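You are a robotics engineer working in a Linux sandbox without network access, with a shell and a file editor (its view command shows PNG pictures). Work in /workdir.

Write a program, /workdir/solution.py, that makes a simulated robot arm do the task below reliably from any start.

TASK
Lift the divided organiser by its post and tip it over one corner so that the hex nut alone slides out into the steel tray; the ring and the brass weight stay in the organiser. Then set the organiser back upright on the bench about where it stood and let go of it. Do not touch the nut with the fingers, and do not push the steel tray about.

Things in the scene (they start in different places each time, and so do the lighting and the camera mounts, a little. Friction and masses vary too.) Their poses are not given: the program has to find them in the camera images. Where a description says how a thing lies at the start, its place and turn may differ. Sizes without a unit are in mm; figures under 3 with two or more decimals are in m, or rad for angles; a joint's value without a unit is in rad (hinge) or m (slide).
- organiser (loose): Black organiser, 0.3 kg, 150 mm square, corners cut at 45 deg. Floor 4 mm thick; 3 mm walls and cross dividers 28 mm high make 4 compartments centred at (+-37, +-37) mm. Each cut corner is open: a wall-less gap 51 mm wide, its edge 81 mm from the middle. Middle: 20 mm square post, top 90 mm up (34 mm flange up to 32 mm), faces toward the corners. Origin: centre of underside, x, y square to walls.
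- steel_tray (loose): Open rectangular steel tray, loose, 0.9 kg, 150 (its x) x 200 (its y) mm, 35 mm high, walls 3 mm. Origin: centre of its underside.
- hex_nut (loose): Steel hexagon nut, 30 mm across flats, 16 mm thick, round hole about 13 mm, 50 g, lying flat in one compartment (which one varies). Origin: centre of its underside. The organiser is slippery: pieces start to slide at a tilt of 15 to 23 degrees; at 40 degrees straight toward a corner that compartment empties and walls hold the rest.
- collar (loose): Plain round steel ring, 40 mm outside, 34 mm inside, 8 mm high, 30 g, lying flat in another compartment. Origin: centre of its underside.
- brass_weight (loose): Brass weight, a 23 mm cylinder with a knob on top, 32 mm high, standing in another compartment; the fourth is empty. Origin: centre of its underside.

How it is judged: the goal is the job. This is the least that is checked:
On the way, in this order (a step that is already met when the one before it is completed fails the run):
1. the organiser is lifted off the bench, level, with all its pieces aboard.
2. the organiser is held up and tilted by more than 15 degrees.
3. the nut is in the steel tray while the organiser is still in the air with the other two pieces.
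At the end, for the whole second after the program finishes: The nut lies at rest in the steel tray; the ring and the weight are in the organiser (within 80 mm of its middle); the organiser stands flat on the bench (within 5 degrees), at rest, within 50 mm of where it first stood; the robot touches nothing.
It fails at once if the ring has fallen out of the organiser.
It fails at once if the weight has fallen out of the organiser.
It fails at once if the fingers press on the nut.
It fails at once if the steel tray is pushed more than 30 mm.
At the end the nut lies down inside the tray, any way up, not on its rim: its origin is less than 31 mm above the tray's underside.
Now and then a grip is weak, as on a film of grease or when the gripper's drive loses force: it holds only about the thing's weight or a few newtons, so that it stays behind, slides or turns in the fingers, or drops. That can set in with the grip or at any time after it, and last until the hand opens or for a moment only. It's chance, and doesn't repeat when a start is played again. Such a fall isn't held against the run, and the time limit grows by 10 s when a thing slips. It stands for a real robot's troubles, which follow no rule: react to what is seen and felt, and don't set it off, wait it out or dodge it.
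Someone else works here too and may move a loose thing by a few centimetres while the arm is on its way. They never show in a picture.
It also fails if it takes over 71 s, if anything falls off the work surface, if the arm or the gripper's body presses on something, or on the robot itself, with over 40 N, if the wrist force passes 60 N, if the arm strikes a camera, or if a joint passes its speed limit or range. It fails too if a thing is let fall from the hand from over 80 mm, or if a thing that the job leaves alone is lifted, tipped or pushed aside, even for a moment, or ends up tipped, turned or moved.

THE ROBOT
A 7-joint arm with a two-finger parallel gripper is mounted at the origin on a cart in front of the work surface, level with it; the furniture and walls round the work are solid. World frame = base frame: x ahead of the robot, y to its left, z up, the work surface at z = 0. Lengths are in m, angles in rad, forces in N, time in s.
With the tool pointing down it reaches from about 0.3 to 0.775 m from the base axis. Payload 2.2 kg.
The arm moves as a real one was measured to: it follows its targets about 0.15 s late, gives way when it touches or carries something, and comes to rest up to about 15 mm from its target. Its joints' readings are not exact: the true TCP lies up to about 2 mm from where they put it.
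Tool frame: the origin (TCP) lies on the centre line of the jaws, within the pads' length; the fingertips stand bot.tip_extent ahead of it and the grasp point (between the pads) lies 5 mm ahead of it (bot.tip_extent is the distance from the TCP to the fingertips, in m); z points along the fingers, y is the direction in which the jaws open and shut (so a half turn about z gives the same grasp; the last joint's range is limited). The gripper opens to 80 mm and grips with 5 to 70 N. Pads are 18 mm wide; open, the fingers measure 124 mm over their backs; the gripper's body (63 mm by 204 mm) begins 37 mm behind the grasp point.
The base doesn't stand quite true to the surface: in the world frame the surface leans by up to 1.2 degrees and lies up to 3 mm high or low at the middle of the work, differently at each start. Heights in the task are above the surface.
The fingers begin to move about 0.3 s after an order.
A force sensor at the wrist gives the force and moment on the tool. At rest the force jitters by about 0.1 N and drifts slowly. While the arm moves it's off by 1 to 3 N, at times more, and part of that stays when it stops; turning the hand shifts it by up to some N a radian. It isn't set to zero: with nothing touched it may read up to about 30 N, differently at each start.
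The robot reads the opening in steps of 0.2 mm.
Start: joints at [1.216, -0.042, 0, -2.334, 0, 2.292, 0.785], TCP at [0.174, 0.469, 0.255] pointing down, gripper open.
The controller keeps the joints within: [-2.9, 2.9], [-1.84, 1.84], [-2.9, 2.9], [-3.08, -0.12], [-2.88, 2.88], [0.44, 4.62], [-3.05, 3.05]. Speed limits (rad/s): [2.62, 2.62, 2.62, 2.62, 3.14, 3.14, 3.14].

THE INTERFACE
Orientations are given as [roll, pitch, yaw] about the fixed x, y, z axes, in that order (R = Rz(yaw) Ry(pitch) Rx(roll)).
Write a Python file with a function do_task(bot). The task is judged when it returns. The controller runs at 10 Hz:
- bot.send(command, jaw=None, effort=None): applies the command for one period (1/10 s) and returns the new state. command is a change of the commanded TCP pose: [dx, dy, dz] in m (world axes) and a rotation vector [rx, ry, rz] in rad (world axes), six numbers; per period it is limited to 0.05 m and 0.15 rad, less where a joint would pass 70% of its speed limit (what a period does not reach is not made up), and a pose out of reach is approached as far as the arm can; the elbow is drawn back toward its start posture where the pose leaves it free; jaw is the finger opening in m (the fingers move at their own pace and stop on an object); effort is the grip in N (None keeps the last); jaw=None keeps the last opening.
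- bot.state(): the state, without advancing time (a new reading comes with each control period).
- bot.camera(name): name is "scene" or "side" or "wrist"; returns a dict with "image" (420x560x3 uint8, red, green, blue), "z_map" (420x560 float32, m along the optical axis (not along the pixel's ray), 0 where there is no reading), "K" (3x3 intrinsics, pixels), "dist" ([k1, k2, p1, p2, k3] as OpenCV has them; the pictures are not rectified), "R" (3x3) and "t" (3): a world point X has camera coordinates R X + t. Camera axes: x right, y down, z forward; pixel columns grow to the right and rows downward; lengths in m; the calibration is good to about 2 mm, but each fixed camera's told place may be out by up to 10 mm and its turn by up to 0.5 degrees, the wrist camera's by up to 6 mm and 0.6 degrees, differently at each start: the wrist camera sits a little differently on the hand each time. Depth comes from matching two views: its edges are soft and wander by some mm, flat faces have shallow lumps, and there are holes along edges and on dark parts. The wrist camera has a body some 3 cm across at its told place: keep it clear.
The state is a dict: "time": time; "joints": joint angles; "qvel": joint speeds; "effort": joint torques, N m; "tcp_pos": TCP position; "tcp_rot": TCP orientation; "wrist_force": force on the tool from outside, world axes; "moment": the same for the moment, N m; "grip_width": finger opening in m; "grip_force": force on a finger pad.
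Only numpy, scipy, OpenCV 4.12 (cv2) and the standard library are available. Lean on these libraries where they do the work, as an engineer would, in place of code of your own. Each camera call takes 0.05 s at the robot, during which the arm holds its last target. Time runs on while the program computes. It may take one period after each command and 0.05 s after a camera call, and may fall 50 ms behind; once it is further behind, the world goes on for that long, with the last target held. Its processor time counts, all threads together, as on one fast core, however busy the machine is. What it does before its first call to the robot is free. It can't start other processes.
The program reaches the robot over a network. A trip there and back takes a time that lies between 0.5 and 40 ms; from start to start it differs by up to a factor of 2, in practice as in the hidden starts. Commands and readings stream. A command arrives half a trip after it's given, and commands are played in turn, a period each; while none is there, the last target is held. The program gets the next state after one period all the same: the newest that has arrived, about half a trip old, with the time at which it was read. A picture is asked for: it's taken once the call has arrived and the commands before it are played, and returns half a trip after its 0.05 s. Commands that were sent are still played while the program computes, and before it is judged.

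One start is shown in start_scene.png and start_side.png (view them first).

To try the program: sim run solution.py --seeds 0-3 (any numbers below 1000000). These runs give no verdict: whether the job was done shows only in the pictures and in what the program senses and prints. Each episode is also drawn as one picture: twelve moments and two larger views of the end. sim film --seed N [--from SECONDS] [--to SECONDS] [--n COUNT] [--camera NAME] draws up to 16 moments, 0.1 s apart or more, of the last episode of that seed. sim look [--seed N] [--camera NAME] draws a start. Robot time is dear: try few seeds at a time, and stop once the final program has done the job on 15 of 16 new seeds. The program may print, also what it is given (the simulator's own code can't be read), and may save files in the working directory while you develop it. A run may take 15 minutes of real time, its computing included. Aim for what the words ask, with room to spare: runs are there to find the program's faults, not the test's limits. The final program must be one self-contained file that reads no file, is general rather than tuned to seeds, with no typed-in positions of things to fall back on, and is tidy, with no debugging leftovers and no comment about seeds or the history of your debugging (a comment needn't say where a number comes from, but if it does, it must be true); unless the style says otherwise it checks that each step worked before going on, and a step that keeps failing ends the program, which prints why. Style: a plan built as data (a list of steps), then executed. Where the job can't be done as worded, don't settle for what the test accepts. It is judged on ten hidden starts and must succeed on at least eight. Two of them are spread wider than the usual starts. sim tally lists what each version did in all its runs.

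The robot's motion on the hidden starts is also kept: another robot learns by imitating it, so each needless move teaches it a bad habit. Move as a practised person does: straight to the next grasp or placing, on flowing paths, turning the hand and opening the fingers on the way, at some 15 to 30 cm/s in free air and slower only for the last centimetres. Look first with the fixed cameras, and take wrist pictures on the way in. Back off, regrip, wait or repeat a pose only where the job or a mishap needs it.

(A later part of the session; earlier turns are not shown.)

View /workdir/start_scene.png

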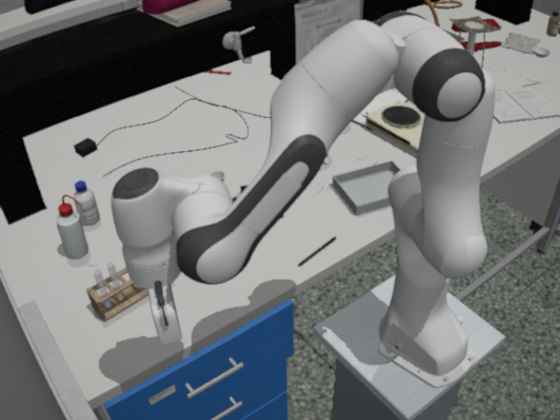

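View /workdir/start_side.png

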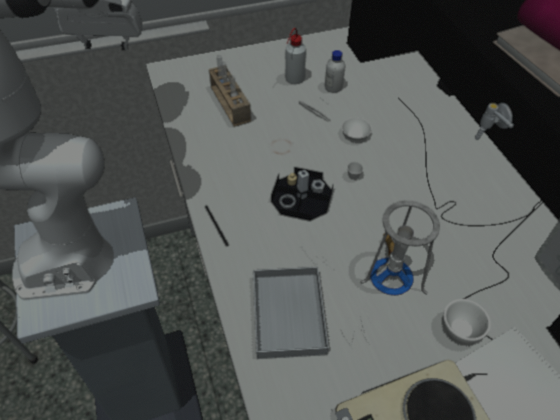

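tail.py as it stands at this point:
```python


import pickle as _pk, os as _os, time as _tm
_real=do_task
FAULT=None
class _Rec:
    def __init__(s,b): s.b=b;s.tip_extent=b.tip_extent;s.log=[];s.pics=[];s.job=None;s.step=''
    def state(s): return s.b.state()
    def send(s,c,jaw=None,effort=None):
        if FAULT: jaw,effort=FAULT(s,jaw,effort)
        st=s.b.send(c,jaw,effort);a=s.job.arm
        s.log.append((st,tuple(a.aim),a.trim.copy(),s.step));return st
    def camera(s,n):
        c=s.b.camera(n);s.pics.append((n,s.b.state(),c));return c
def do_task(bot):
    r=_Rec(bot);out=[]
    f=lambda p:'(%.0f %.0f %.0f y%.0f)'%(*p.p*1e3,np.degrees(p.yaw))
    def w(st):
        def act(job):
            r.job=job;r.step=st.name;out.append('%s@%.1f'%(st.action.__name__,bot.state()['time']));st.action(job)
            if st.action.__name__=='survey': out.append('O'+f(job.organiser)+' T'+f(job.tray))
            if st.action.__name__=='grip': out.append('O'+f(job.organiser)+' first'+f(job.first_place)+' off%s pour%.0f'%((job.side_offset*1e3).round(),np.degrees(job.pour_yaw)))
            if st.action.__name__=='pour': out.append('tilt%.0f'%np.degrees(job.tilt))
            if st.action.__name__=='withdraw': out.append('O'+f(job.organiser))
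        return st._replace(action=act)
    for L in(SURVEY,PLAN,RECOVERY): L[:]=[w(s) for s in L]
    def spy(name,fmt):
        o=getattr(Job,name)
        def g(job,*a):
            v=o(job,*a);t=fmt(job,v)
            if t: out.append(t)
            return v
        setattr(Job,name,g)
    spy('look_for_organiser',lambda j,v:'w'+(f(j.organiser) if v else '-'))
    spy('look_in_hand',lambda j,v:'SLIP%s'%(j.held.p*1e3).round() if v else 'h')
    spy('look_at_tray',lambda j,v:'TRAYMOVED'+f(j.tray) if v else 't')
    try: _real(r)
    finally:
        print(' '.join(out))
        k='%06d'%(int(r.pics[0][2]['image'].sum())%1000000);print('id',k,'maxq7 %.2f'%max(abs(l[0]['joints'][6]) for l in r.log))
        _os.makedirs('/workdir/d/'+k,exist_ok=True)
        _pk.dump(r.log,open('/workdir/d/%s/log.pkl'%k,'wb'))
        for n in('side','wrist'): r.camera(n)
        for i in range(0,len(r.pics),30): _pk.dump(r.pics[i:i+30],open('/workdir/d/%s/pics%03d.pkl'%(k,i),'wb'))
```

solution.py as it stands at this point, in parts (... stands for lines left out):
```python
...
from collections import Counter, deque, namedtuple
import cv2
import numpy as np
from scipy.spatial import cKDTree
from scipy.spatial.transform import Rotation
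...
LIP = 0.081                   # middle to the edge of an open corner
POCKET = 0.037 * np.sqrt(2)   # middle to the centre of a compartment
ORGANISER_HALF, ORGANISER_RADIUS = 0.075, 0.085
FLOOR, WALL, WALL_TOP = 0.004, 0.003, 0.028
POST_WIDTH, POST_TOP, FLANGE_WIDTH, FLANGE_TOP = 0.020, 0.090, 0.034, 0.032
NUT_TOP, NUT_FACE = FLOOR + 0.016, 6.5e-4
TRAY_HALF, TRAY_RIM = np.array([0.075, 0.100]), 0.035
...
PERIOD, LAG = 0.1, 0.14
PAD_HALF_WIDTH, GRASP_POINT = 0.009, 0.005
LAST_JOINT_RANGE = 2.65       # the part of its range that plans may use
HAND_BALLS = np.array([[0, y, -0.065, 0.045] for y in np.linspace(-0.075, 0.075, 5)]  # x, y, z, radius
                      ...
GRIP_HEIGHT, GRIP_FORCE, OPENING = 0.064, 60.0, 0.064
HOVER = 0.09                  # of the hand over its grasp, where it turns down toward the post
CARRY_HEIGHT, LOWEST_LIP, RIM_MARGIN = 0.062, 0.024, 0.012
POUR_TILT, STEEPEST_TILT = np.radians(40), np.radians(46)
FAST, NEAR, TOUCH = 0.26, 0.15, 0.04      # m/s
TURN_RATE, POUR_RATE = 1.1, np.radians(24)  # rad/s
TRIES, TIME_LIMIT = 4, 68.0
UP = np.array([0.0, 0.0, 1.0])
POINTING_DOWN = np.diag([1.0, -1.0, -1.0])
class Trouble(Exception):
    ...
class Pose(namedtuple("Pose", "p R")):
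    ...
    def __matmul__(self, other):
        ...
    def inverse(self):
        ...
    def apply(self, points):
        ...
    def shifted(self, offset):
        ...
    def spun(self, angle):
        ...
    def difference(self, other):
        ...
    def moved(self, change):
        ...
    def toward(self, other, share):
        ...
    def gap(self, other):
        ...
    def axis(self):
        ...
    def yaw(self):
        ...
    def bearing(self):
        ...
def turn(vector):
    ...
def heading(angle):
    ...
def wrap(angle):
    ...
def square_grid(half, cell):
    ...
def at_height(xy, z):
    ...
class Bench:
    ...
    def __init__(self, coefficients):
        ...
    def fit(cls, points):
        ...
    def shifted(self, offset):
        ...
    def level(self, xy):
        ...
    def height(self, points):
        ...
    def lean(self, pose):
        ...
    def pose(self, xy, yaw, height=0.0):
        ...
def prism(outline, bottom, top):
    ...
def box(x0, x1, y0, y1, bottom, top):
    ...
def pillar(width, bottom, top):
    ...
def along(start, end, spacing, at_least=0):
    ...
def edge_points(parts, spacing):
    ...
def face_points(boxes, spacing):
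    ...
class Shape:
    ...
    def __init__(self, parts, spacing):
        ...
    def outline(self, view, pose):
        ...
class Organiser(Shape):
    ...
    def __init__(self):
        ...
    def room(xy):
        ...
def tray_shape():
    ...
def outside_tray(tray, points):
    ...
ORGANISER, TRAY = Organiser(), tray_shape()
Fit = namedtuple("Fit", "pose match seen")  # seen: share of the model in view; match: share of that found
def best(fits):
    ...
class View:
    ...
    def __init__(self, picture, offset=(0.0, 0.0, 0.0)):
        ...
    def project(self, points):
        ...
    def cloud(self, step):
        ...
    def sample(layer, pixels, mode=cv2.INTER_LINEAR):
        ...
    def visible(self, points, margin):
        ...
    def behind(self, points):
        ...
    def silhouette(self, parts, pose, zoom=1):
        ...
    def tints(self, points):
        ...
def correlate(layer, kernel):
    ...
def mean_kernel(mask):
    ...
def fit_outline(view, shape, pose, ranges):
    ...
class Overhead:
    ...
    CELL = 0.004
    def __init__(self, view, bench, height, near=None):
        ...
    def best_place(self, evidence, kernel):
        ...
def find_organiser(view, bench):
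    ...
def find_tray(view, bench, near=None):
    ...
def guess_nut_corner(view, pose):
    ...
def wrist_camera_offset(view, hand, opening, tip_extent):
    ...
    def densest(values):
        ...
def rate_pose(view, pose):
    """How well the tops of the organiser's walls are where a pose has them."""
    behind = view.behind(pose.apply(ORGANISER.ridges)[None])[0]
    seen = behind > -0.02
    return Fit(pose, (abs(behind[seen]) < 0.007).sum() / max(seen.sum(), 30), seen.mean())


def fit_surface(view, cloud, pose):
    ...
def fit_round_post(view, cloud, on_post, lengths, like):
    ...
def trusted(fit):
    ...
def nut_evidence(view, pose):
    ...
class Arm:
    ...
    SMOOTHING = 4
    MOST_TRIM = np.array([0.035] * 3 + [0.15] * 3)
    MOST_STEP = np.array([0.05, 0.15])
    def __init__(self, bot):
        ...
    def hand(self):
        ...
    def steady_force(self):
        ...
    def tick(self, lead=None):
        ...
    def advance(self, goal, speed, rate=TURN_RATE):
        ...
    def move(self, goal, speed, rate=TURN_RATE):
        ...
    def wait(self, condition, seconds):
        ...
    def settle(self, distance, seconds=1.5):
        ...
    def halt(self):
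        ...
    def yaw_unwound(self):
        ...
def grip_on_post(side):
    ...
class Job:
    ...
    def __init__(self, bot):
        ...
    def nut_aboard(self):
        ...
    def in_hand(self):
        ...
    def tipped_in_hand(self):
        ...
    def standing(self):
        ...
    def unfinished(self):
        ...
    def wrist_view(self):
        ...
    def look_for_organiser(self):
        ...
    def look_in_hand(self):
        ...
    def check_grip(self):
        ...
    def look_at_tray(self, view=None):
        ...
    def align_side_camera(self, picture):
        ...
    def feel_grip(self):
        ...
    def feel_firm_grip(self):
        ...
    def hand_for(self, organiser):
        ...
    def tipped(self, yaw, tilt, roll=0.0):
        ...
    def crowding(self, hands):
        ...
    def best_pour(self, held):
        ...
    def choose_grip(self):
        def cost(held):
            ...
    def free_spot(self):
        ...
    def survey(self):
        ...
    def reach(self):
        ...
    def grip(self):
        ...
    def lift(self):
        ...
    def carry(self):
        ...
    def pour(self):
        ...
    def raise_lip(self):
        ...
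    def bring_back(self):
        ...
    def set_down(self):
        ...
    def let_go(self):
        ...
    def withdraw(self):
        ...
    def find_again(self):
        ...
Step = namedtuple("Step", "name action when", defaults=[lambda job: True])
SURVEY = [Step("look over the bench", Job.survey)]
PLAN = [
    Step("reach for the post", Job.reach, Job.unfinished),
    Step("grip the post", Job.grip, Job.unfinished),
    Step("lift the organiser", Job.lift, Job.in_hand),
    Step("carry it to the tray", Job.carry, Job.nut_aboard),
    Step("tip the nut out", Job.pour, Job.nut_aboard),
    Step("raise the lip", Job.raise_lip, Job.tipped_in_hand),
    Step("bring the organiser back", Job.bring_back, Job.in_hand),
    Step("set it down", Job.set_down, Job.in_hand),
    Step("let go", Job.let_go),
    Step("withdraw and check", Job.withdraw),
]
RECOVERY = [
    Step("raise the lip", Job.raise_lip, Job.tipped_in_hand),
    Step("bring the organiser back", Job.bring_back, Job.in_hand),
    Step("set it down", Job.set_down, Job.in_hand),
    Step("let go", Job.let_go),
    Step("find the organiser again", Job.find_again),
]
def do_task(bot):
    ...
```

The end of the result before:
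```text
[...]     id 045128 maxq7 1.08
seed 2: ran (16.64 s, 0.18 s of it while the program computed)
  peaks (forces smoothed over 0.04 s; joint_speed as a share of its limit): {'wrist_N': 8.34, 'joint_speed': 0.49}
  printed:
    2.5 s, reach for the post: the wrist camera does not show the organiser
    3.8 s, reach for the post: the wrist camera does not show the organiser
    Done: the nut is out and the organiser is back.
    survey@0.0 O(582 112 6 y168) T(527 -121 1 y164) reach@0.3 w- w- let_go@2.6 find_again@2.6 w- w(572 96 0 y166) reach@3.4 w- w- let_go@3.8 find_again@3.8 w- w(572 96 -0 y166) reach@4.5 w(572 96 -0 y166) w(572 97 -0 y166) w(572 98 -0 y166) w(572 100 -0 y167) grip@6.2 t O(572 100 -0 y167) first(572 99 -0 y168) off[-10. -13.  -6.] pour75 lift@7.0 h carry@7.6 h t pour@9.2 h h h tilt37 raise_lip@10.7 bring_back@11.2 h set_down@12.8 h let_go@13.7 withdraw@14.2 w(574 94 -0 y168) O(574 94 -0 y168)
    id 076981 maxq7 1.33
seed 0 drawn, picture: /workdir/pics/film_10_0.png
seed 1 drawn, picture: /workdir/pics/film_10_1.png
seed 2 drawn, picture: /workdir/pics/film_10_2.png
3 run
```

```bash
cd /workdir; cat > rp.py <<'E'
import pickle,glob,sys
from solution import *
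import solution as S
np.set_printoptions(suppress=True,linewidth=200,precision=2)
def pics(k): return sum((pickle.load(open(f,'rb')) for f in sorted(glob.glob('d/%s/pics*'%k))),[])
class B:
    tip_extent=.0136
    def __init__(s,P): s.P=P;s.q=[P[0][2],P[1][2]]
    def state(s): return s.P[0][1]
    def camera(s,n): return s.q.pop(0)
def start(k):
    P=pics(k);b=B(P);j=Job(b);j.survey();return P,b,j
def show(v,pose):
    im=np.clip(255*(v.image[...,::-1]/255)**.6,0,255).astype(np.uint8).copy()
    be=v.behind(pose.apply(ORGANISER.ridges)[None])[0]
    for p,e in zip(v.project(pose.apply(ORGANISER.ridges))[0],be): cv2.circle(im,tuple(int(a) for a in p),1,(0,255,0) if abs(e)<.007 else (0,0,255) if e>-.02 else (255,0,0),-1)
    return im
def grid(ims,n=3,f='m.png'):
    ims=list(ims)+[ims[0]*0]*(-len(ims)%n);cv2.imwrite(f,np.vstack([np.hstack(ims[i:i+n]) for i in range(0,len(ims),n)]))
E
cat > t5.py <<'E'
from rp import *
ims=[]
for k,true in(('045128',(.554,.219,-.003,2)),('076981',(.572,.097,0,166))):
    P,b,j=start(k);T=j.bench.pose(np.array(true[:2]),np.radians(true[3]));T=T.shifted(UP*(true[2]-T.p[2]))
    for n,s,c in P[2:8]:
        if n!='wrist':continue
        b.q=[c];v,h,cl=j.wrist_view();f=fit_surface(v,cl,T);g=fit_surface(v,cl,j.organiser)
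        print(k,s['time'],f.pose.p*1e3,f[1:],g.pose.p*1e3,g[1:],(h.inverse()@T).p*1e3,(v.depth>0).mean());ims.append(show(v,f.pose))
grid(ims,4)
E
python3 t5.py
```

View /workdir/m.png

View /workdir/pics/film_10_2.png

```text
045128 2.0167 [554.27 217.8   -2.02] (np.float64(0.7286821705426356), np.float64(0.80625)) [554.51 217.94  -1.99] (np.float64(0.7322834645669292), np.float64(0.79375)) [-58.57  97.8  177.93] 0.9831632653061224
045128 2.4417 [553.73 218.12  -2.39] (np.float64(0.6901408450704225), np.float64(0.8875)) [553.92 218.05  -2.44] (np.float64(0.726027397260274), np.float64(0.9125)) [-30.97  30.84 160.7 ] 0.9775127551020408
045128 2.5083 [553.95 218.24  -2.61] (np.float64(0.8309859154929577), np.float64(0.8875)) [554.04 218.24  -2.65] (np.float64(0.8098591549295775), np.float64(0.8875)) [-20.77  17.01 158.05] 0.9768835034013605
045128 2.675 [553.66 219.02  -2.59] (np.float64(0.8013698630136986), np.float64(0.9125)) [554.02 218.94  -2.65] (np.float64(0.8206896551724138), np.float64(0.90625)) [ -5.49  -1.51 146.81] 0.9715901360544218
045128 3.2417 [553.84 218.73  -2.79] (np.float64(0.8208955223880597), np.float64(0.8375)) [553.88 218.82  -2.85] (np.float64(0.8382352941176471), np.float64(0.85)) [  0.35   7.29 128.4 ] 0.9661224489795919
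045128 3.7083 [553.79 220.25  -2.76] (np.float64(0.9565217391304348), np.float64(0.575)) [553.97 220.35  -2.79] (np.float64(0.989010989010989), np.float64(0.56875)) [ 0.29  5.5  68.13] 0.9419430272108843
076981 2.2167 [572.3   96.76   1.71] (np.float64(0.6947368421052632), np.float64(0.59375)) [584.5  109.74   1.63] (np.float64(0.224), np.float64(0.78125)) [-75.28 106.44 183.71] 0.9692176870748299
076981 2.5833 [571.82  97.57   0.54] (np.float64(0.75), np.float64(0.825)) [583.48 109.13   0.53] (np.float64(0.17266187050359713), np.float64(0.86875)) [-43.46  32.5  167.  ] 0.9675425170068027
076981 2.6417 [571.75  97.76   0.4 ] (np.float64(0.6666666666666666), np.float64(0.7875)) [584.75 109.53   0.44] (np.float64(0.15384615384615385), np.float64(0.89375)) [-35.44  18.12 164.16] 0.9649234693877551
076981 3.4083 [571.54  96.56   0.03] (np.float64(0.781021897810219), np.float64(0.85625)) [582.25 111.01  -0.06] (np.float64(0.0136986301369863), np.float64(0.9125)) [-30.97  -3.72 217.4 ] 0.9674914965986394
076981 3.575 [572.19  95.64  -0.01] (np.float64(0.7445255474452555), np.float64(0.85625)) [580.63 112.03  -0.09] (np.float64(0.02142857142857143), np.float64(0.875)) [-22.87  -5.99 227.61] 0.9685544217687074
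076981 3.8417 [572.11  95.68   0.05] (np.float64(0.6986301369863014), np.float64(0.9125)) [582.63 112.52  -0.23] (np.float64(0.027586206896551724), np.float64(0.90625)) [-17.24   3.38 214.9 ] 0.9686734693877551
```

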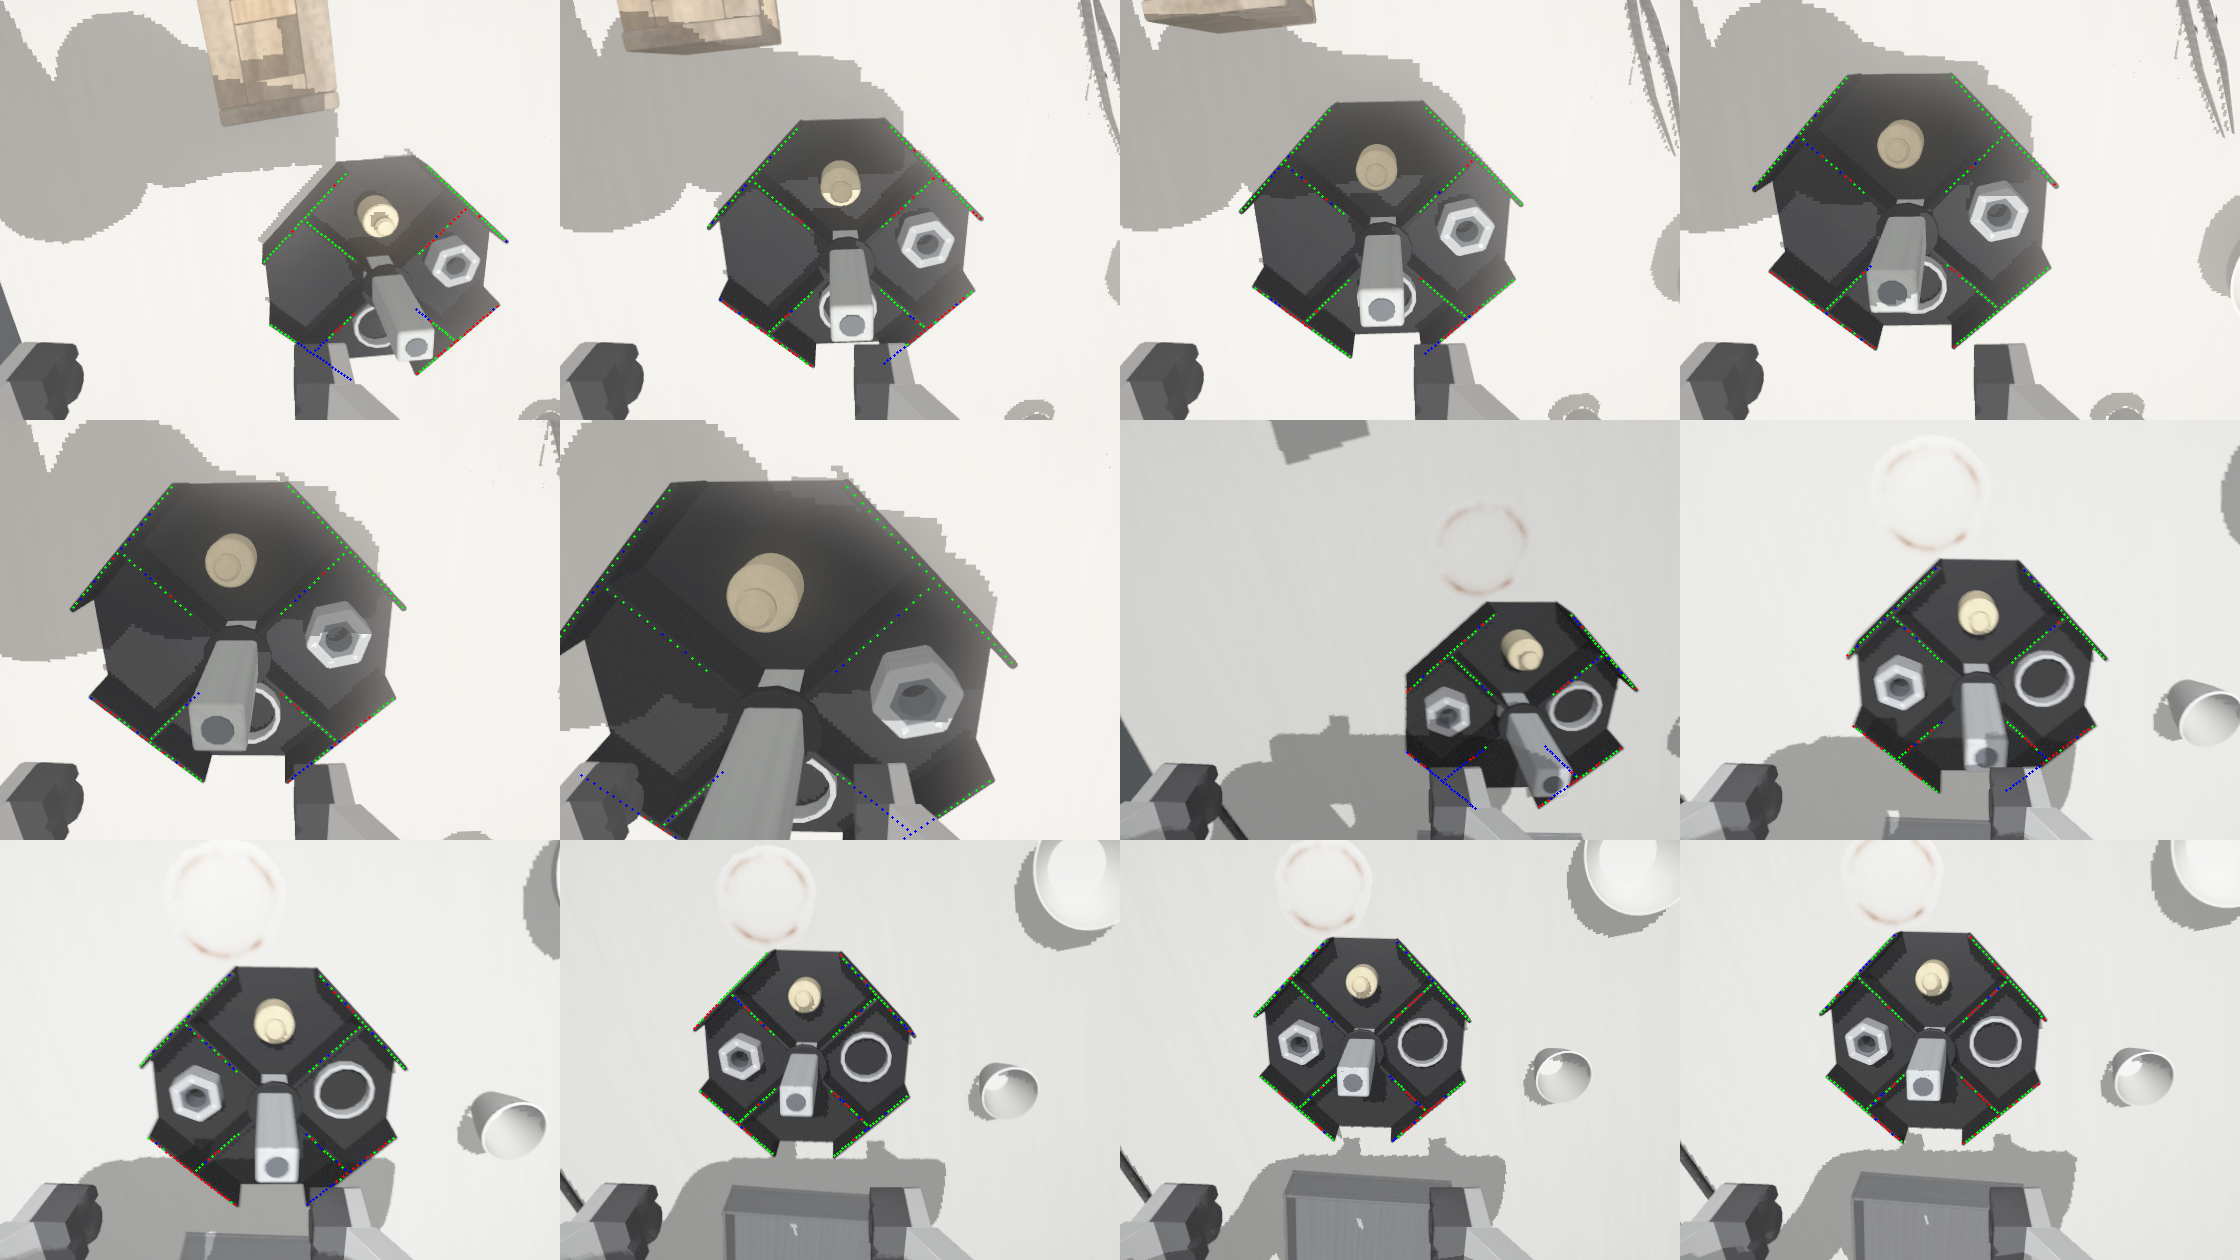

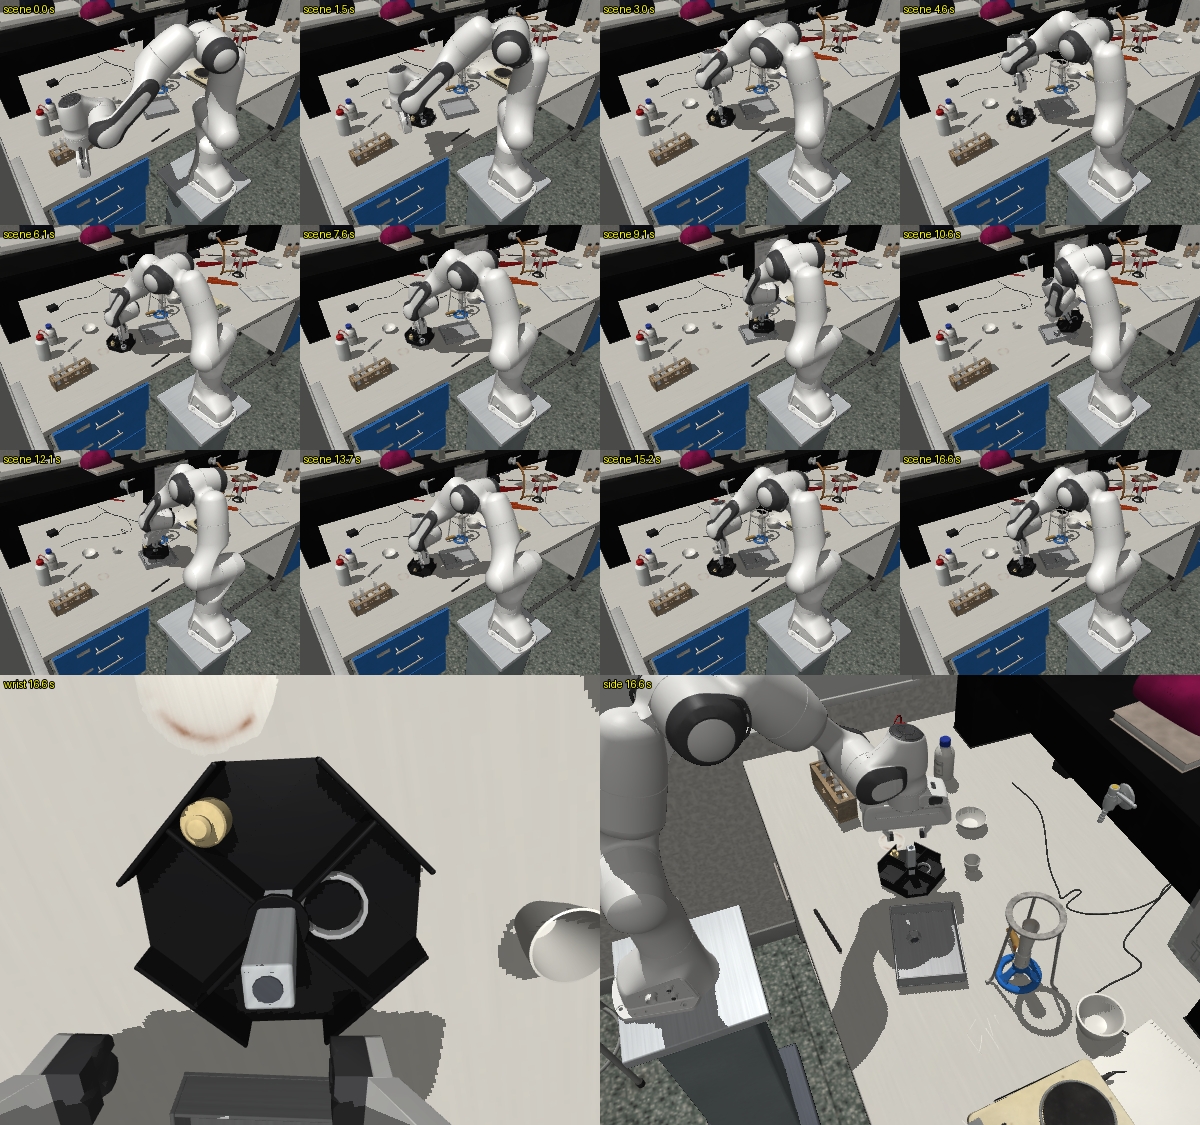

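```bash
cd /workdir; python3 - <<'E'
s=open('solution.py').read()
s=s.replace('''    behind = view.behind(pose.apply(ORGANISER.ridges)[None])[0]
    seen = behind > -0.02
    return Fit(pose, (abs(behind[seen]) < 0.007).sum() / max(seen.sum(), 30), seen.mean())''','''    pixels, depth = view.project(pose.apply(ORGANISER.ridges)[None])
    behind = view.sample(view.nearest, pixels, cv2.INTER_NEAREST) - depth
    seen = (behind > -0.02) & (behind < 1)
    return Fit(pose, (abs(behind[seen]) < 0.009).sum() / max(seen.sum(), 30), seen.mean())''')
open('solution.py','w').write(s)
E
cat > t5.py <<'E'
from rp import *
import time
rng=np.random.default_rng(0)
for k,true in(('045128',(.554,.219,-.003,2)),('076981',(.572,.097,0,166)),('803969',(.487,.221,.004,-80))):
    P,b,j=start(k);T=j.bench.pose(np.array(true[:2]),np.radians(true[3]));T=T.shifted(UP*(true[2]-T.p[2]))
    for n,s,c in P[2:8]:
        if n!='wrist' or s['grip_width']<.03:continue
        b.q=[c];v,h,cl=j.wrist_view();f=fit_surface(v,cl,T);wrong=[0];ok=0;fp=0;t=time.process_time()
        for i in range(20):
            a=rng.uniform(0,7);st=T.shifted(heading(a)*rng.uniform(.01,.06)).spun(rng.normal()*.3)
            g=fit_surface(v,cl,st)
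            if g.pose.gap(f.pose)[0]>.004 or abs(np.sin(2*g.pose.gap(f.pose)[1]))>.1: wrong.append(g.match)
            j.organiser=st;b.q=[c]
            if j.look_for_organiser():
                if j.organiser.gap(f.pose)[0]<.003 and j.organiser.gap(f.pose)[1]<.04: ok+=1
                else: fp+=1
        print(k,s['time'],f.pose.p*1e3,np.array(f[1:]),'wrong max %.2f n%d'%(max(wrong),len(wrong)-1),'45:%.2f'%fit_surface(v,cl,T.spun(.785)).match,ok,fp,*nut_evidence(v,f.pose),'%.3f'%((time.process_time()-t)/20))
E
OMP_NUM_THREADS=1 python3 t5.py
cat > lg.py <<'E'
import pickle,sys,numpy as np
from solution import *
np.set_printoptions(suppress=True,linewidth=200)
L=pickle.load(open('d/%s/log.pkl'%sys.argv[1],'rb'));a,b=map(float,sys.argv[2:4]) if len(sys.argv)>2 else (0,99)
pr=None
for s,aim,trim,step in L:
    h=Pose(s['tcp_pos'],Rotation.from_euler('xyz',s['tcp_rot']).as_matrix());d=Pose(*aim).difference(h)
    v=0 if pr is None else np.linalg.norm(s['tcp_pos']-pr['tcp_pos'])/(s['time']-pr['time']);pr=s
    if a<=s['time']<=b: print('%.2f %-8s'%(s['time'],step[:8]),(h.p*1e3).round(),'v%3.0f'%(v*1e3),'e',(d[:3]*1e3).round(),np.degrees(d[3:]).round(1),'tr',(trim[:3]*1e3).round(),'F',s['wrist_force'].round(1),'%.1f %.0f'%(s['grip_width']*1e3,s['grip_force']),'tilt %.0f'%np.degrees(np.arccos(-h.R[2,2])))
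E
python3 lg.py 803969
```

```text
045128 2.0167 [554.27 217.8   -2.02] [0.99 0.79] wrong max 0.55 n20 45:0.34 14 6 [0.97 0.21 0.   0.1 ] [0.01 0.06 0.   0.6 ] 0.043
045128 2.4417 [553.73 218.12  -2.39] [1.   0.95] wrong max 0.87 n20 45:0.32 3 4 [0.94 0.15 0.   0.02] [0.   0.07 0.   0.52] 0.039
045128 2.5083 [553.95 218.24  -2.61] [0.99 0.97] wrong max 0.62 n20 45:0.33 1 0 [0.94 0.15 0.   0.04] [0.   0.06 0.   0.44] 0.038
045128 2.675 [553.66 219.02  -2.59] [1.   0.98] wrong max 0.49 n20 45:0.32 0 0 [0.91 0.14 0.   0.01] [0.   0.05 0.   0.37] 0.044
045128 3.2417 [553.84 218.73  -2.79] [0.99 0.93] wrong max 0.45 n20 45:0.32 16 4 [0.95 0.17 0.   0.03] [0.   0.06 0.   0.45] 0.046
045128 3.7083 [553.79 220.25  -2.76] [0.99 0.64] wrong max 0.53 n20 45:0.26 0 0 [0.98 0.12 0.04 0.01] [0.08 0.06 0.03 0.75] 0.058
076981 2.2167 [572.3   96.76   1.71] [0.97 0.72] wrong max 0.47 n20 45:0.34 18 2 [0.97 0.07 0.09 0.17] [0.01 0.61 0.04 0.08] 0.042
076981 2.5833 [571.82  97.57   0.54] [1.   0.93] wrong max 0.46 n20 45:0.31 0 0 [0.86 0.02 0.01 0.22] [0.   0.52 0.   0.07] 0.035
076981 2.6417 [571.75  97.76   0.4 ] [0.99 0.94] wrong max 0.47 n20 45:0.30 0 0 [0.9  0.07 0.   0.17] [0.   0.45 0.   0.06] 0.039
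076981 3.4083 [571.54  96.56   0.03] [0.99 1.  ] wrong max 0.54 n20 45:0.31 17 3 [0.88 0.02 0.   0.18] [0.   0.27 0.   0.06] 0.045
076981 3.575 [572.19  95.64  -0.01] [0.99 0.99] wrong max 0.49 n20 45:0.35 19 1 [0.94 0.04 0.   0.18] [0.   0.23 0.   0.06] 0.040
076981 3.8417 [572.11  95.68   0.05] [1.   0.99] wrong max 0.38 n20 45:0.34 18 2 [0.92 0.02 0.   0.21] [0.   0.25 0.   0.06] 0.044
803969 1.7167 [486.51 220.78   4.75] [1.   0.73] wrong max 0.49 n20 45:0.29 20 0 [0.5  0.   0.21 0.  ] [0.31 0.25 0.06 0.  ] 0.038
803969 2.0833 [486.74 221.02   4.56] [0.98 0.96] wrong max 0.52 n20 45:0.28 19 1 [0.87 0.   0.15 0.01] [0.05 0.   0.06 0.12] 0.041
803969 2.55 [487.13 221.48   4.38] [0.99 0.99] wrong max 0.70 n19 45:0.31 19 1 [0.94 0.   0.21 0.06] [0.   0.   0.07 0.51] 0.039
803969 3.0167 [487.31 222.03   4.14] [1.   0.65] wrong max 0.64 n20 45:0.26 0 0 [1.02 0.   0.24 0.03] [0.08 0.   0.13 0.72] 0.065
0.36 reach fo [174. 469. 254.] v  0 e [-5.  4.  1.] [-0.  -0.   0.9] tr [0. 0. 0.] F [ 2.7  4.5 -8.3] 80.5 0 tilt 0
0.46 reach fo [175. 468. 253.] v 11 e [-14.  11.   4.] [-0.1 -0.   2.6] tr [ 0. -0. -0.] F [ 1.6  5.4 -7.9] 80.5 0 tilt 0
0.56 reach fo [181. 464. 251.] v 79 e [-22.  18.   7.] [-0.3  0.1  4.6] tr [ 1. -1. -0.] F [ 0.7  6.8 -8.7] 80.5 0 tilt 0
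0.66 reach fo [194. 453. 246.] v178 e [-28.  23.   8.] [-0.9  0.4  6.3] tr [ 3. -2. -1.] F [ 1.1  6.3 -8. ] 75.0 0 tilt 1
0.76 reach fo [215. 439. 240.] v260 e [-27.  24.   7.] [-1.2  0.6  7.1] tr [ 4. -4. -1.] F [-0.1  4.1 -7.1] 66.3 0 tilt 1
0.86 reach fo [238. 421. 233.] v302 e [-22.  21.   6.] [-1.2  0.7  7.1] tr [ 4. -4. -1.] F [ 4.   3.2 -8.7] 64.3 0 tilt 1
0.96 reach fo [260. 403. 226.] v287 e [-20.  19.   5.] [-1.   0.7  6.7] tr [ 3. -4. -1.] F [ 2.5  3.9 -9. ] 64.1 0 tilt 1
1.06 reach fo [278. 387. 220.] v254 e [-21.  18.   6.] [-0.8  0.5  6.4] tr [ 2. -4.  0.] F [ 3.4  5.6 -8.5] 64.1 0 tilt 1
1.16 reach fo [295. 372. 216.] v233 e [-23.  18.   7.] [-0.4  0.3  6.1] tr [ 0. -3.  1.] F [ 4.   5.  -8.5] 64.1 0 tilt 1
1.26 reach fo [312. 356. 212.] v228 e [-27.  18.  10.] [-0.1 -0.   5.8] tr [-1. -2.  1.] F [ 3.1  4.8 -8.5] 64.1 0 tilt 0
1.36 reach fo [328. 340. 209.] v233 e [-29.  17.  12.] [ 0.1 -0.3  5.7] tr [-1. -1.  1.] F [ 3.6  6.5 -9.3] 64.1 0 tilt 0
1.46 reach fo [346. 325. 204.] v241 e [-31.  17.  14.] [ 0.1 -0.6  5.6] tr [-1.  0.  0.] F [ 4.2  4.1 -8.8] 64.1 0 tilt 1
1.56 reach fo [363. 309. 197.] v243 e [-33.  16.  13.] [ 0.3 -0.7  5.6] tr [-0.  1. -1.] F [ 3.   4.8 -8. ] 64.1 0 tilt 1
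1.66 reach fo [381. 293. 190.] v244 e [-35.  16.  12.] [ 0.4 -0.7  5.5] tr [ 1.  3. -2.] F [ 4.4  3.9 -7.7] 64.1 0 tilt 1
1.82 reach fo [409. 273. 180.] v230 e [-26.  11.   8.] [ 0.5 -0.5  4. ] tr [ 2.  4. -2.] F [ 5.4  2.9 -9.3] 64.1 0 tilt 1
1.92 reach fo [422. 265. 176.] v156 e [-34.  20.   9.] [ 0.5 -0.4  5.2] tr [ 3.  6. -2.] F [ 4.7  4.5 -8. ] 64.1 0 tilt 1
2.02 reach fo [439. 254. 171.] v207 e [-32.  21.  13.] [ 0.6 -0.3  4.9] tr [ 4.  6. -3.] F [ 4.2  4.2 -8. ] 64.1 0 tilt 1
2.18 reach fo [469. 232. 161.] v234 e [-13.   7.  12.] [ 0.4 -0.2  2. ] tr [ 6.  6. -3.] F [ 5.3  2.  -8.7] 64.1 0 tilt 1
2.28 reach fo [477. 226. 153.] v124 e [-10.   6.  17.] [0.2 0.1 1.3] tr [ 5.  7. -4.] F [ 5.7  4.  -7.7] 64.1 0 tilt 1
2.38 reach fo [483. 223. 144.] v120 e [-4.  2. 22.] [-0.   0.2 -0.2] tr [ 5.  8. -4.] F [ 4.9  2.5 -8.4] 64.1 0 tilt 1
2.48 reach fo [486. 221. 130.] v142 e [-1.  1. 24.] [-0.2  0.4 -0.9] tr [ 5.  8. -5.] F [ 5.   2.3 -8.3] 64.1 0 tilt 1
2.65 reach fo [484. 224. 103.] v162 e [-3.  3. 12.] [-0.5  0.4 -1.1] tr [ 4.  8. -6.] F [ 4.9  3.1 -9.5] 64.1 0 tilt 1
2.75 reach fo [485. 225.  92.] v107 e [-3.  4. 13.] [-0.6  0.3 -1.2] tr [ 5.  8. -5.] F [ 5.3  3.9 -9. ] 64.1 0 tilt 1
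2.85 reach fo [485. 225.  82.] v100 e [-2.  4. 10.] [-0.5  0.2 -1.3] tr [ 5.  7. -4.] F [ 5.   2.5 -8.1] 64.1 0 tilt 1
2.95 reach fo [486. 224.  73.] v 92 e [-2.  3.  5.] [-0.5  0.1 -1.5] tr [ 6.  6. -3.] F [ 5.2  3.2 -8.4] 64.1 0 tilt 1
3.12 grip the [488. 223.  65.] v 52 e [ 0.  2. -4.] [-0.3  0.  -1.7] tr [ 6.  5. -2.] F [ 5.3  2.8 -9.4] 64.1 0 tilt 0
3.22 grip the [489. 223.  65.] v 14 e [ 2.  2. -4.] [-0.2 -0.  -1.6] tr [ 6.  5. -1.] F [ 4.9  2.6 -8.1] 64.1 0 tilt 0
3.38 grip the [491. 224.  66.] v 12 e [ 3.  3. -3.] [ 0.1 -0.1 -1.3] tr [5. 4. 1.] F [ 4.7  3.  -8.6] 61.2 0 tilt 1
3.48 grip the [491. 224.  66.] v  1 e [ 3.  2. -3.] [ 0.2 -0.  -1.2] tr [5. 4. 1.] F [ 4.5  3.3 -8.3] 52.4 0 tilt 1
3.58 grip the [491. 224.  65.] v  4 e [ 3.  3. -3.] [ 0.4  0.1 -1. ] tr [4. 3. 2.] F [ 4.6  3.1 -8.4] 42.5 0 tilt 1
3.68 grip the [491. 225.  65.] v  1 e [ 3.  3. -3.] [ 0.5  0.1 -0.8] tr [3. 2. 3.] F [ 4.7  3.2 -8.7] 32.5 0 tilt 1
3.78 grip the [491. 225.  66.] v  5 e [ 3.  3. -3.] [ 0.5  0.1 -0.6] tr [3. 2. 3.] F [ 4.6  2.1 -9.3] 22.5 0 tilt 1
3.88 grip the [491. 224.  66.] v  4 e [ 4.  2. -2.] [ 0.5  0.1 -0.4] tr [2. 1. 4.] F [ 4.2  2.9 -9.9] 19.7 60 tilt 1
3.98 lift the [491. 224.  66.] v  0 e [ 4.  2. -6.] [ 0.4  0.1 -0.1] tr [2. 1. 9.] F [  4.5   3.4 -10.6] 19.7 60 tilt 1
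4.08 lift the [492. 224.  67.] v 12 e [  4.   2. -13.] [ 0.3 -0.   0.2] tr [ 1.  1. 10.] F [  4.6   2.7 -13.2] 19.7 60 tilt 1
4.18 lift the [494. 225.  72.] v 58 e [  6.   3. -19.] [ 0.3 -0.5  0.5] tr [ 0.  0. 11.] F [  5.    2.3 -13.3] 19.7 60 tilt 1
4.28 lift the [496. 225.  82.] v101 e [  9.   4. -25.] [ 0.5 -1.2  0.8] tr [-1. -1. 12.] F [  5.1   3.2 -13.2] 19.7 60 tilt 1
4.38 lift the [497. 226.  96.] v143 e [  9.   4. -22.] [ 0.6 -1.4  1.2] tr [-3. -1. 14.] F [  3.6   4.  -13.1] 19.7 60 tilt 2
4.54 carry it [494. 225. 122.] v166 e [ 7. 10. -4.] [ 0.9 -1.1  1.4] tr [-5. -2. 15.] F [  5.8   4.7 -11.1] 19.7 60 tilt 2
4.64 carry it [490. 221. 132.] v106 e [ 5. 18.  2.] [ 0.9 -0.8  1.4] tr [-7. -3. 14.] F [  5.4   4.2 -11.4] 19.7 60 tilt 2
4.74 carry it [487. 212. 135.] v105 e [ 3. 28.  6.] [ 0.7 -0.4  0.9] tr [-7. -5. 11.] F [  4.9   3.9 -11.1] 19.7 60 tilt 1
4.84 carry it [484. 195. 134.] v172 e [ 2. 36.  5.] [ 0.2  0.1 -0.2] tr [-8. -7.  9.] F [  4.6   4.5 -11.6] 19.7 60 tilt 1
4.94 carry it [481. 170. 130.] v255 e [ 1. 36.  1.] [-0.4  0.8 -1.2] tr [-7. -8.  8.] F [  5.8   4.4 -11.3] 19.7 60 tilt 1
5.11 carry it [477. 124. 126.] v278 e [-0. 15. -2.] [-0.9  2.  -1.8] tr [-7. -9.  7.] F [  3.8  -0.  -13.8] 19.7 60 tilt 2
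5.21 carry it [475. 109. 126.] v150 e [-0. 25. -1.] [-0.8  2.1 -1.7] tr [-6. -6.  8.] F [  5.2   3.1 -12.8] 19.7 60 tilt 2
5.31 carry it [473.  91. 127.] v177 e [-0. 32. -0.] [-0.7  1.9 -1.4] tr [-6. -4.  8.] F [  5.4   3.5 -13.4] 19.7 60 tilt 2
5.41 carry it [471.  68. 127.] v238 e [ 0. 33. -0.] [-0.6  1.5 -1. ] tr [-5. -4.  9.] F [  4.    4.9 -13.6] 19.7 60 tilt 2
5.51 carry it [469.  41. 126.] v267 e [ 1. 32.  0.] [-0.5  1.1 -0.7] tr [-4. -3.  9.] F [  4.3   2.1 -11.7] 19.7 60 tilt 2
5.61 carry it [467.  15. 127.] v264 e [ 1. 30.  1.] [-0.5  0.7 -0.3] tr [-4. -2.  9.] F [  5.    3.5 -11.9] 19.7 60 tilt 1
5.71 carry it [464. -10. 127.] v249 e [ 1. 30.  2.] [-0.5  0.4  0.1] tr [-3. -1.  9.] F [  5.6   1.7 -11.2] 19.7 60 tilt 1
5.81 carry it [462. -34. 127.] v237 e [ 1. 32.  2.] [-0.4  0.2  0.3] tr [-3.  0.  9.] F [  5.5   3.1 -11.7] 19.7 60 tilt 1
5.91 carry it [459. -57. 127.] v232 e [ 0. 34.  3.] [-0.2  0.   0.4] tr [-2.  1.  8.] F [  5.4   2.8 -11.8] 19.7 60 tilt 1
6.01 carry it [456. -80. 127.] v235 e [-1. 35.  3.] [ 0.  -0.1  0.4] tr [-1.  2.  8.] F [  5.4   4.1 -11.4] 19.7 60 tilt 1
6.11 carry it [ 452. -103.  127.] v238 e [-3. 37.  4.] [ 0.2 -0.3  0.4] tr [-1.  2.  7.] F [  5.    3.6 -11.9] 19.7 60 tilt 1
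6.21 carry it [ 447. -127.  128.] v239 e [-4. 38.  6.] [ 0.3 -0.7  0.3] tr [1. 2. 6.] F [  3.5   2.7 -11.8] 19.7 60 tilt 1
6.31 carry it [ 445. -151.  130.] v242 e [-4. 39.  7.] [ 0.3 -1.1  0.2] tr [2. 1. 5.] F [  3.3   2.4 -12.1] 19.7 60 tilt 1
6.47 tip the  [ 444. -189.  129.] v229 e [-4. 21.  7.] [-1.1 -1.8  0. ] tr [4. 1. 4.] F [  3.8   1.2 -11.5] 19.7 60 tilt 1
6.58 tip the  [ 445. -202.  126.] v132 e [-3. 23.  6.] [-3.1 -2.2  0. ] tr [5. 2. 3.] F [  4.2   3.4 -12.1] 19.7 60 tilt 2
6.67 tip the  [ 445. -215.  123.] v134 e [-2. 19.  4.] [-5.1 -2.3  0. ] tr [6. 2. 2.] F [  5.    3.4 -11.7] 19.7 60 tilt 2
6.84 tip the  [ 446. -235.  119.] v125 e [-2.  4.  1.] [-5.5 -1.6  0. ] tr [7. 2. 1.] F [  5.2   1.  -11.5] 19.7 60 tilt 5
6.94 tip the  [ 447. -239.  117.] v 46 e [-2.  4. -0.] [-6.4 -1.4  0.1] tr [7. 3. 1.] F [  4.5   3.1 -11.9] 19.7 60 tilt 8
7.04 tip the  [ 449. -240.  116.] v 23 e [-1.  8. -2.] [-6.  -0.9  0.2] tr [8. 4. 1.] F [  4.8   3.5 -11.8] 19.7 60 tilt 11
7.14 tip the  [ 451. -243.  116.] v 34 e [-0.  8. -3.] [-5.1 -0.5  0.2] tr [8. 4. 2.] F [  4.8   4.  -11.1] 19.7 60 tilt 15
7.24 tip the  [ 452. -248.  116.] v 48 e [ 0.  7. -3.] [-4.4 -0.3  0.2] tr [8. 3. 2.] F [  5.3   3.7 -12.9] 19.7 60 tilt 18
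7.34 tip the  [ 452. -252.  117.] v 47 e [ 0.  6. -3.] [-4.  -0.3  0.2] tr [7. 3. 3.] F [  5.7   2.8 -11.9] 19.7 60 tilt 21
7.44 tip the  [ 453. -256.  118.] v 39 e [-0.  6. -2.] [-3.7 -0.3  0.2] tr [7. 3. 3.] F [  4.4   4.  -12.3] 19.7 60 tilt 23
7.54 tip the  [ 453. -259.  119.] v 36 e [-0.  7. -1.] [-3.6 -0.3  0.2] tr [7. 3. 4.] F [  5.2   3.5 -11.8] 19.7 60 tilt 26
7.71 raise th [ 454. -266.  120.] v 39 e [ 1.  1. -1.] [-0.7  0.1  0.1] tr [7. 3. 4.] F [  4.7   3.2 -11.4] 19.7 60 tilt 29
7.81 raise th [ 455. -268.  119.] v 25 e [ 2. -3. -2.] [1.6 0.4 0.1] tr [6. 3. 4.] F [  5.1   3.  -11.6] 19.7 60 tilt 30
7.91 raise th [ 457. -267.  118.] v 20 e [ 4. -7. -2.] [5.  0.8 0.1] tr [6. 3. 4.] F [  4.    3.8 -11.5] 19.7 60 tilt 31
8.01 raise th [ 460. -263.  118.] v 49 e [  9. -10.  -1.] [9.8 1.5 0.5] tr [5. 4. 5.] F [  4.6   2.7 -11. ] 19.7 60 tilt 30
8.11 bring th [ 463. -259.  114.] v 60 e [ 12. -18.  -3.] [11.6  1.3  1.1] tr [4. 5. 5.] F [  5.3   1.6 -10.9] 19.7 60 tilt 28
8.21 bring th [ 463. -250.  111.] v 96 e [ 12. -25.  -7.] [10.7  1.4  1.3] tr [1. 6. 6.] F [  3.4   2.4 -11.2] 19.7 60 tilt 24
8.31 bring th [ 462. -233.  110.] v167 e [ 11. -28.  -8.] [8.5 1.6 1.4] tr [-2.  7.  8.] F [  4.7   1.5 -12. ] 19.7 60 tilt 19
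8.41 bring th [ 461. -210.  112.] v228 e [  8. -30.  -7.] [5.8 1.6 1.3] tr [-4.  8. 10.] F [  5.    2.1 -11.2] 19.7 60 tilt 14
8.51 bring th [ 459. -184.  116.] v266 e [  4. -28.  -4.] [3.8 1.5 1.2] tr [-6.  8. 11.] F [  4.4   5.2 -11.7] 19.7 60 tilt 10
8.61 bring th [ 457. -157.  120.] v273 e [ -0. -26.  -1.] [2.7 1.4 1. ] tr [-7.  7. 12.] F [  4.6   2.3 -12.8] 19.7 60 tilt 7
8.77 bring th [ 454. -121.  126.] v232 e [ -5. -15.   3.] [0.5 0.8 0.5] tr [-8.  6. 12.] F [  6.2   5.7 -11.8] 19.7 60 tilt 3
8.87 bring th [ 453. -108.  127.] v131 e [ -9. -27.   4.] [0.1 0.6 0.2] tr [-7.  2. 11.] F [  3.7   2.2 -12.5] 19.7 60 tilt 2
8.97 bring th [453. -92. 128.] v165 e [-10. -37.   4.] [-0.5  0.3 -0.1] tr [-6.  1. 10.] F [  3.7   0.2 -10.3] 19.7 60 tilt 1
9.07 bring th [457. -67. 128.] v245 e [-10. -39.   3.] [-1.   0.1 -0.1] tr [-4.  1.  9.] F [  3.8   1.5 -11.2] 19.7 60 tilt 1
9.17 bring th [460. -39. 128.] v284 e [ -9. -37.   3.] [-1.1 -0.1 -0.1] tr [-3.  2.  8.] F [  5.6   2.8 -11.8] 19.7 60 tilt 0
9.27 bring th [462. -11. 128.] v279 e [ -9. -35.   3.] [-0.9 -0.3 -0. ] tr [-2.  1.  7.] F [  6.1   3.3 -11.7] 19.7 60 tilt 0
9.37 bring th [463.  15. 129.] v260 e [-11. -36.   3.] [-0.7 -0.4  0. ] tr [-1.  1.  6.] F [  4.5   3.3 -12. ] 19.7 60 tilt 0
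9.47 bring th [465.  39. 130.] v249 e [-12. -37.   5.] [-0.5 -0.7  0.1] tr [1. 0. 5.] F [  4.8   2.2 -11.4] 19.7 60 tilt 0
9.57 bring th [468.  64. 132.] v251 e [-11. -38.   6.] [-0.2 -1.1  0. ] tr [ 3. -0.  4.] F [  5.3   2.5 -11.2] 19.7 60 tilt 1
9.67 bring th [473.  90. 132.] v258 e [ -9. -39.   6.] [ 0.  -1.5  0. ] tr [ 4. -0.  3.] F [  5.1   2.1 -10.2] 19.7 60 tilt 1
9.77 bring th [477. 116. 131.] v265 e [ -7. -39.   4.] [ 0.3 -1.7  0. ] tr [6. 0. 1.] F [  4.4   3.6 -11.2] 19.7 60 tilt 2
9.87 bring th [482. 142. 129.] v270 e [ -5. -39.   2.] [ 0.6 -1.9  0. ] tr [6. 0. 0.] F [  4.4   2.8 -12. ] 19.7 60 tilt 2
9.97 set it d [485. 169. 128.] v267 e [ -4. -32.   4.] [ 0.7 -1.7 -0. ] tr [ 7.  1. -0.] F [  2.9   4.2 -12.9] 19.7 60 tilt 2
10.13 set it d [489. 204. 124.] v215 e [ -1. -10.   6.] [ 0.7 -0.9 -0. ] tr [ 7.  0. -1.] F [  5.6   5.9 -12.6] 19.7 60 tilt 1
10.23 set it d [491. 212. 119.] v 91 e [ 0. -9. 12.] [ 0.6 -0.5 -0.1] tr [ 6. -2. -1.] F [  4.    4.1 -11.1] 19.7 60 tilt 1
10.33 set it d [492. 216. 112.] v 86 e [ 1. -5. 18.] [ 0.5 -0.  -0.2] tr [ 6. -3. -1.] F [  5.7   3.5 -11.4] 19.7 60 tilt 1
10.43 set it d [490. 218. 101.] v113 e [-1. -3. 18.] [ 0.   0.8 -0.2] tr [ 6. -4. -2.] F [  5.4   4.1 -11.2] 19.7 60 tilt 2
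10.53 set it d [488. 215.  87.] v138 e [-3. -6. 13.] [-0.5  1.9 -0.3] tr [ 6. -4. -2.] F [  5.1   2.7 -11.5] 19.7 60 tilt 2
10.63 set it d [488. 214.  75.] v123 e [-3. -7.  7.] [-0.8  2.1 -0.3] tr [ 6. -3. -2.] F [  5.7   1.6 -12.2] 19.7 60 tilt 3
10.73 set it d [489. 214.  66.] v 88 e [-1. -7.  0.] [-0.7  1.9 -0.3] tr [ 7. -1. -1.] F [ 1.6  1.  -3.8] 19.7 60 tilt 2
10.83 let go   [493. 216.  67.] v 42 e [ 2. -4. -3.] [-0.5  1.  -0.3] tr [ 7. -0.  1.] F [ 5.1  2.7 -9.6] 19.7 60 tilt 2
10.93 let go   [493. 218.  67.] v 16 e [ 2. -3. -3.] [-0.5  0.8 -0.1] tr [ 7. -0.  1.] F [  5.    2.9 -12.2] 19.7 60 tilt 1
11.03 let go   [493. 219.  67.] v 12 e [ 2. -2. -3.] [-0.5  0.7  0. ] tr [ 7. -0.  1.] F [  4.8   3.2 -11.8] 19.7 60 tilt 1
11.13 let go   [494. 219.  67.] v 10 e [ 3. -1. -2.] [-0.6  0.6  0.1] tr [ 7. -0.  1.] F [ 4.6  2.7 -8.5] 25.1 0 tilt 1
11.23 let go   [495. 219.  68.] v 16 e [ 4. -1. -2.] [-0.6  0.4  0. ] tr [ 7. -0.  1.] F [ 4.8  3.4 -8.5] 34.6 0 tilt 1
11.33 withdraw [495. 219.  68.] v  5 e [ 5. -2. -6.] [-0.7  0.3  0. ] tr [ 7. -0.  1.] F [ 4.3  2.9 -8.7] 44.4 0 tilt 1
11.43 withdraw [496. 219.  69.] v  8 e [  5.  -1. -14.] [-0.7  0.2  0.1] tr [6. 0. 1.] F [ 4.7  3.  -9.6] 54.4 0 tilt 1
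11.53 withdraw [498. 220.  72.] v 41 e [  7.  -0. -24.] [-0.6 -0.1  0.1] tr [5. 1. 2.] F [ 4.4  2.7 -9.4] 62.4 0 tilt 0
11.63 withdraw [502. 222.  82.] v106 e [ 11.   2. -32.] [-0.3 -1.1  0.1] tr [3. 1. 5.] F [ 4.8  2.5 -7.8] 63.9 0 tilt 1
11.73 withdraw [505. 224.  98.] v161 e [ 14.   3. -29.] [-0.1 -1.8 -0.1] tr [1. 0. 7.] F [ 6.2  2.1 -8.6] 63.9 0 tilt 1
11.83 withdraw [506. 224. 117.] v197 e [ 14.   4. -18.] [-0.1 -1.9 -0.5] tr [-2. -0.  9.] F [ 4.6  2.5 -8.3] 64.1 0 tilt 1
11.93 withdraw [503. 223. 135.] v181 e [11.  3. -5.] [-0.3 -1.6 -0.8] tr [-5. -1. 10.] F [ 6.6  2.3 -7.2] 64.1 0 tilt 1
12.03 withdraw [497. 221. 146.] v124 e [6. 1. 6.] [-0.4 -1.2 -1.1] tr [-8. -2.  8.] F [ 4.7  2.5 -7.8] 64.1 0 tilt 1
12.13 withdraw [492. 219. 149.] v 64 e [ 0. -1.  9.] [-0.5 -0.8 -1.2] tr [-9. -2.  6.] F [ 4.7  2.9 -7.9] 64.1 0 tilt 0
12.23 withdraw [487. 218. 146.] v 53 e [-4. -2.  6.] [-0.5 -0.3 -1.1] tr [-9. -2.  3.] F [ 4.7  3.2 -8.2] 64.1 0 tilt 0
```

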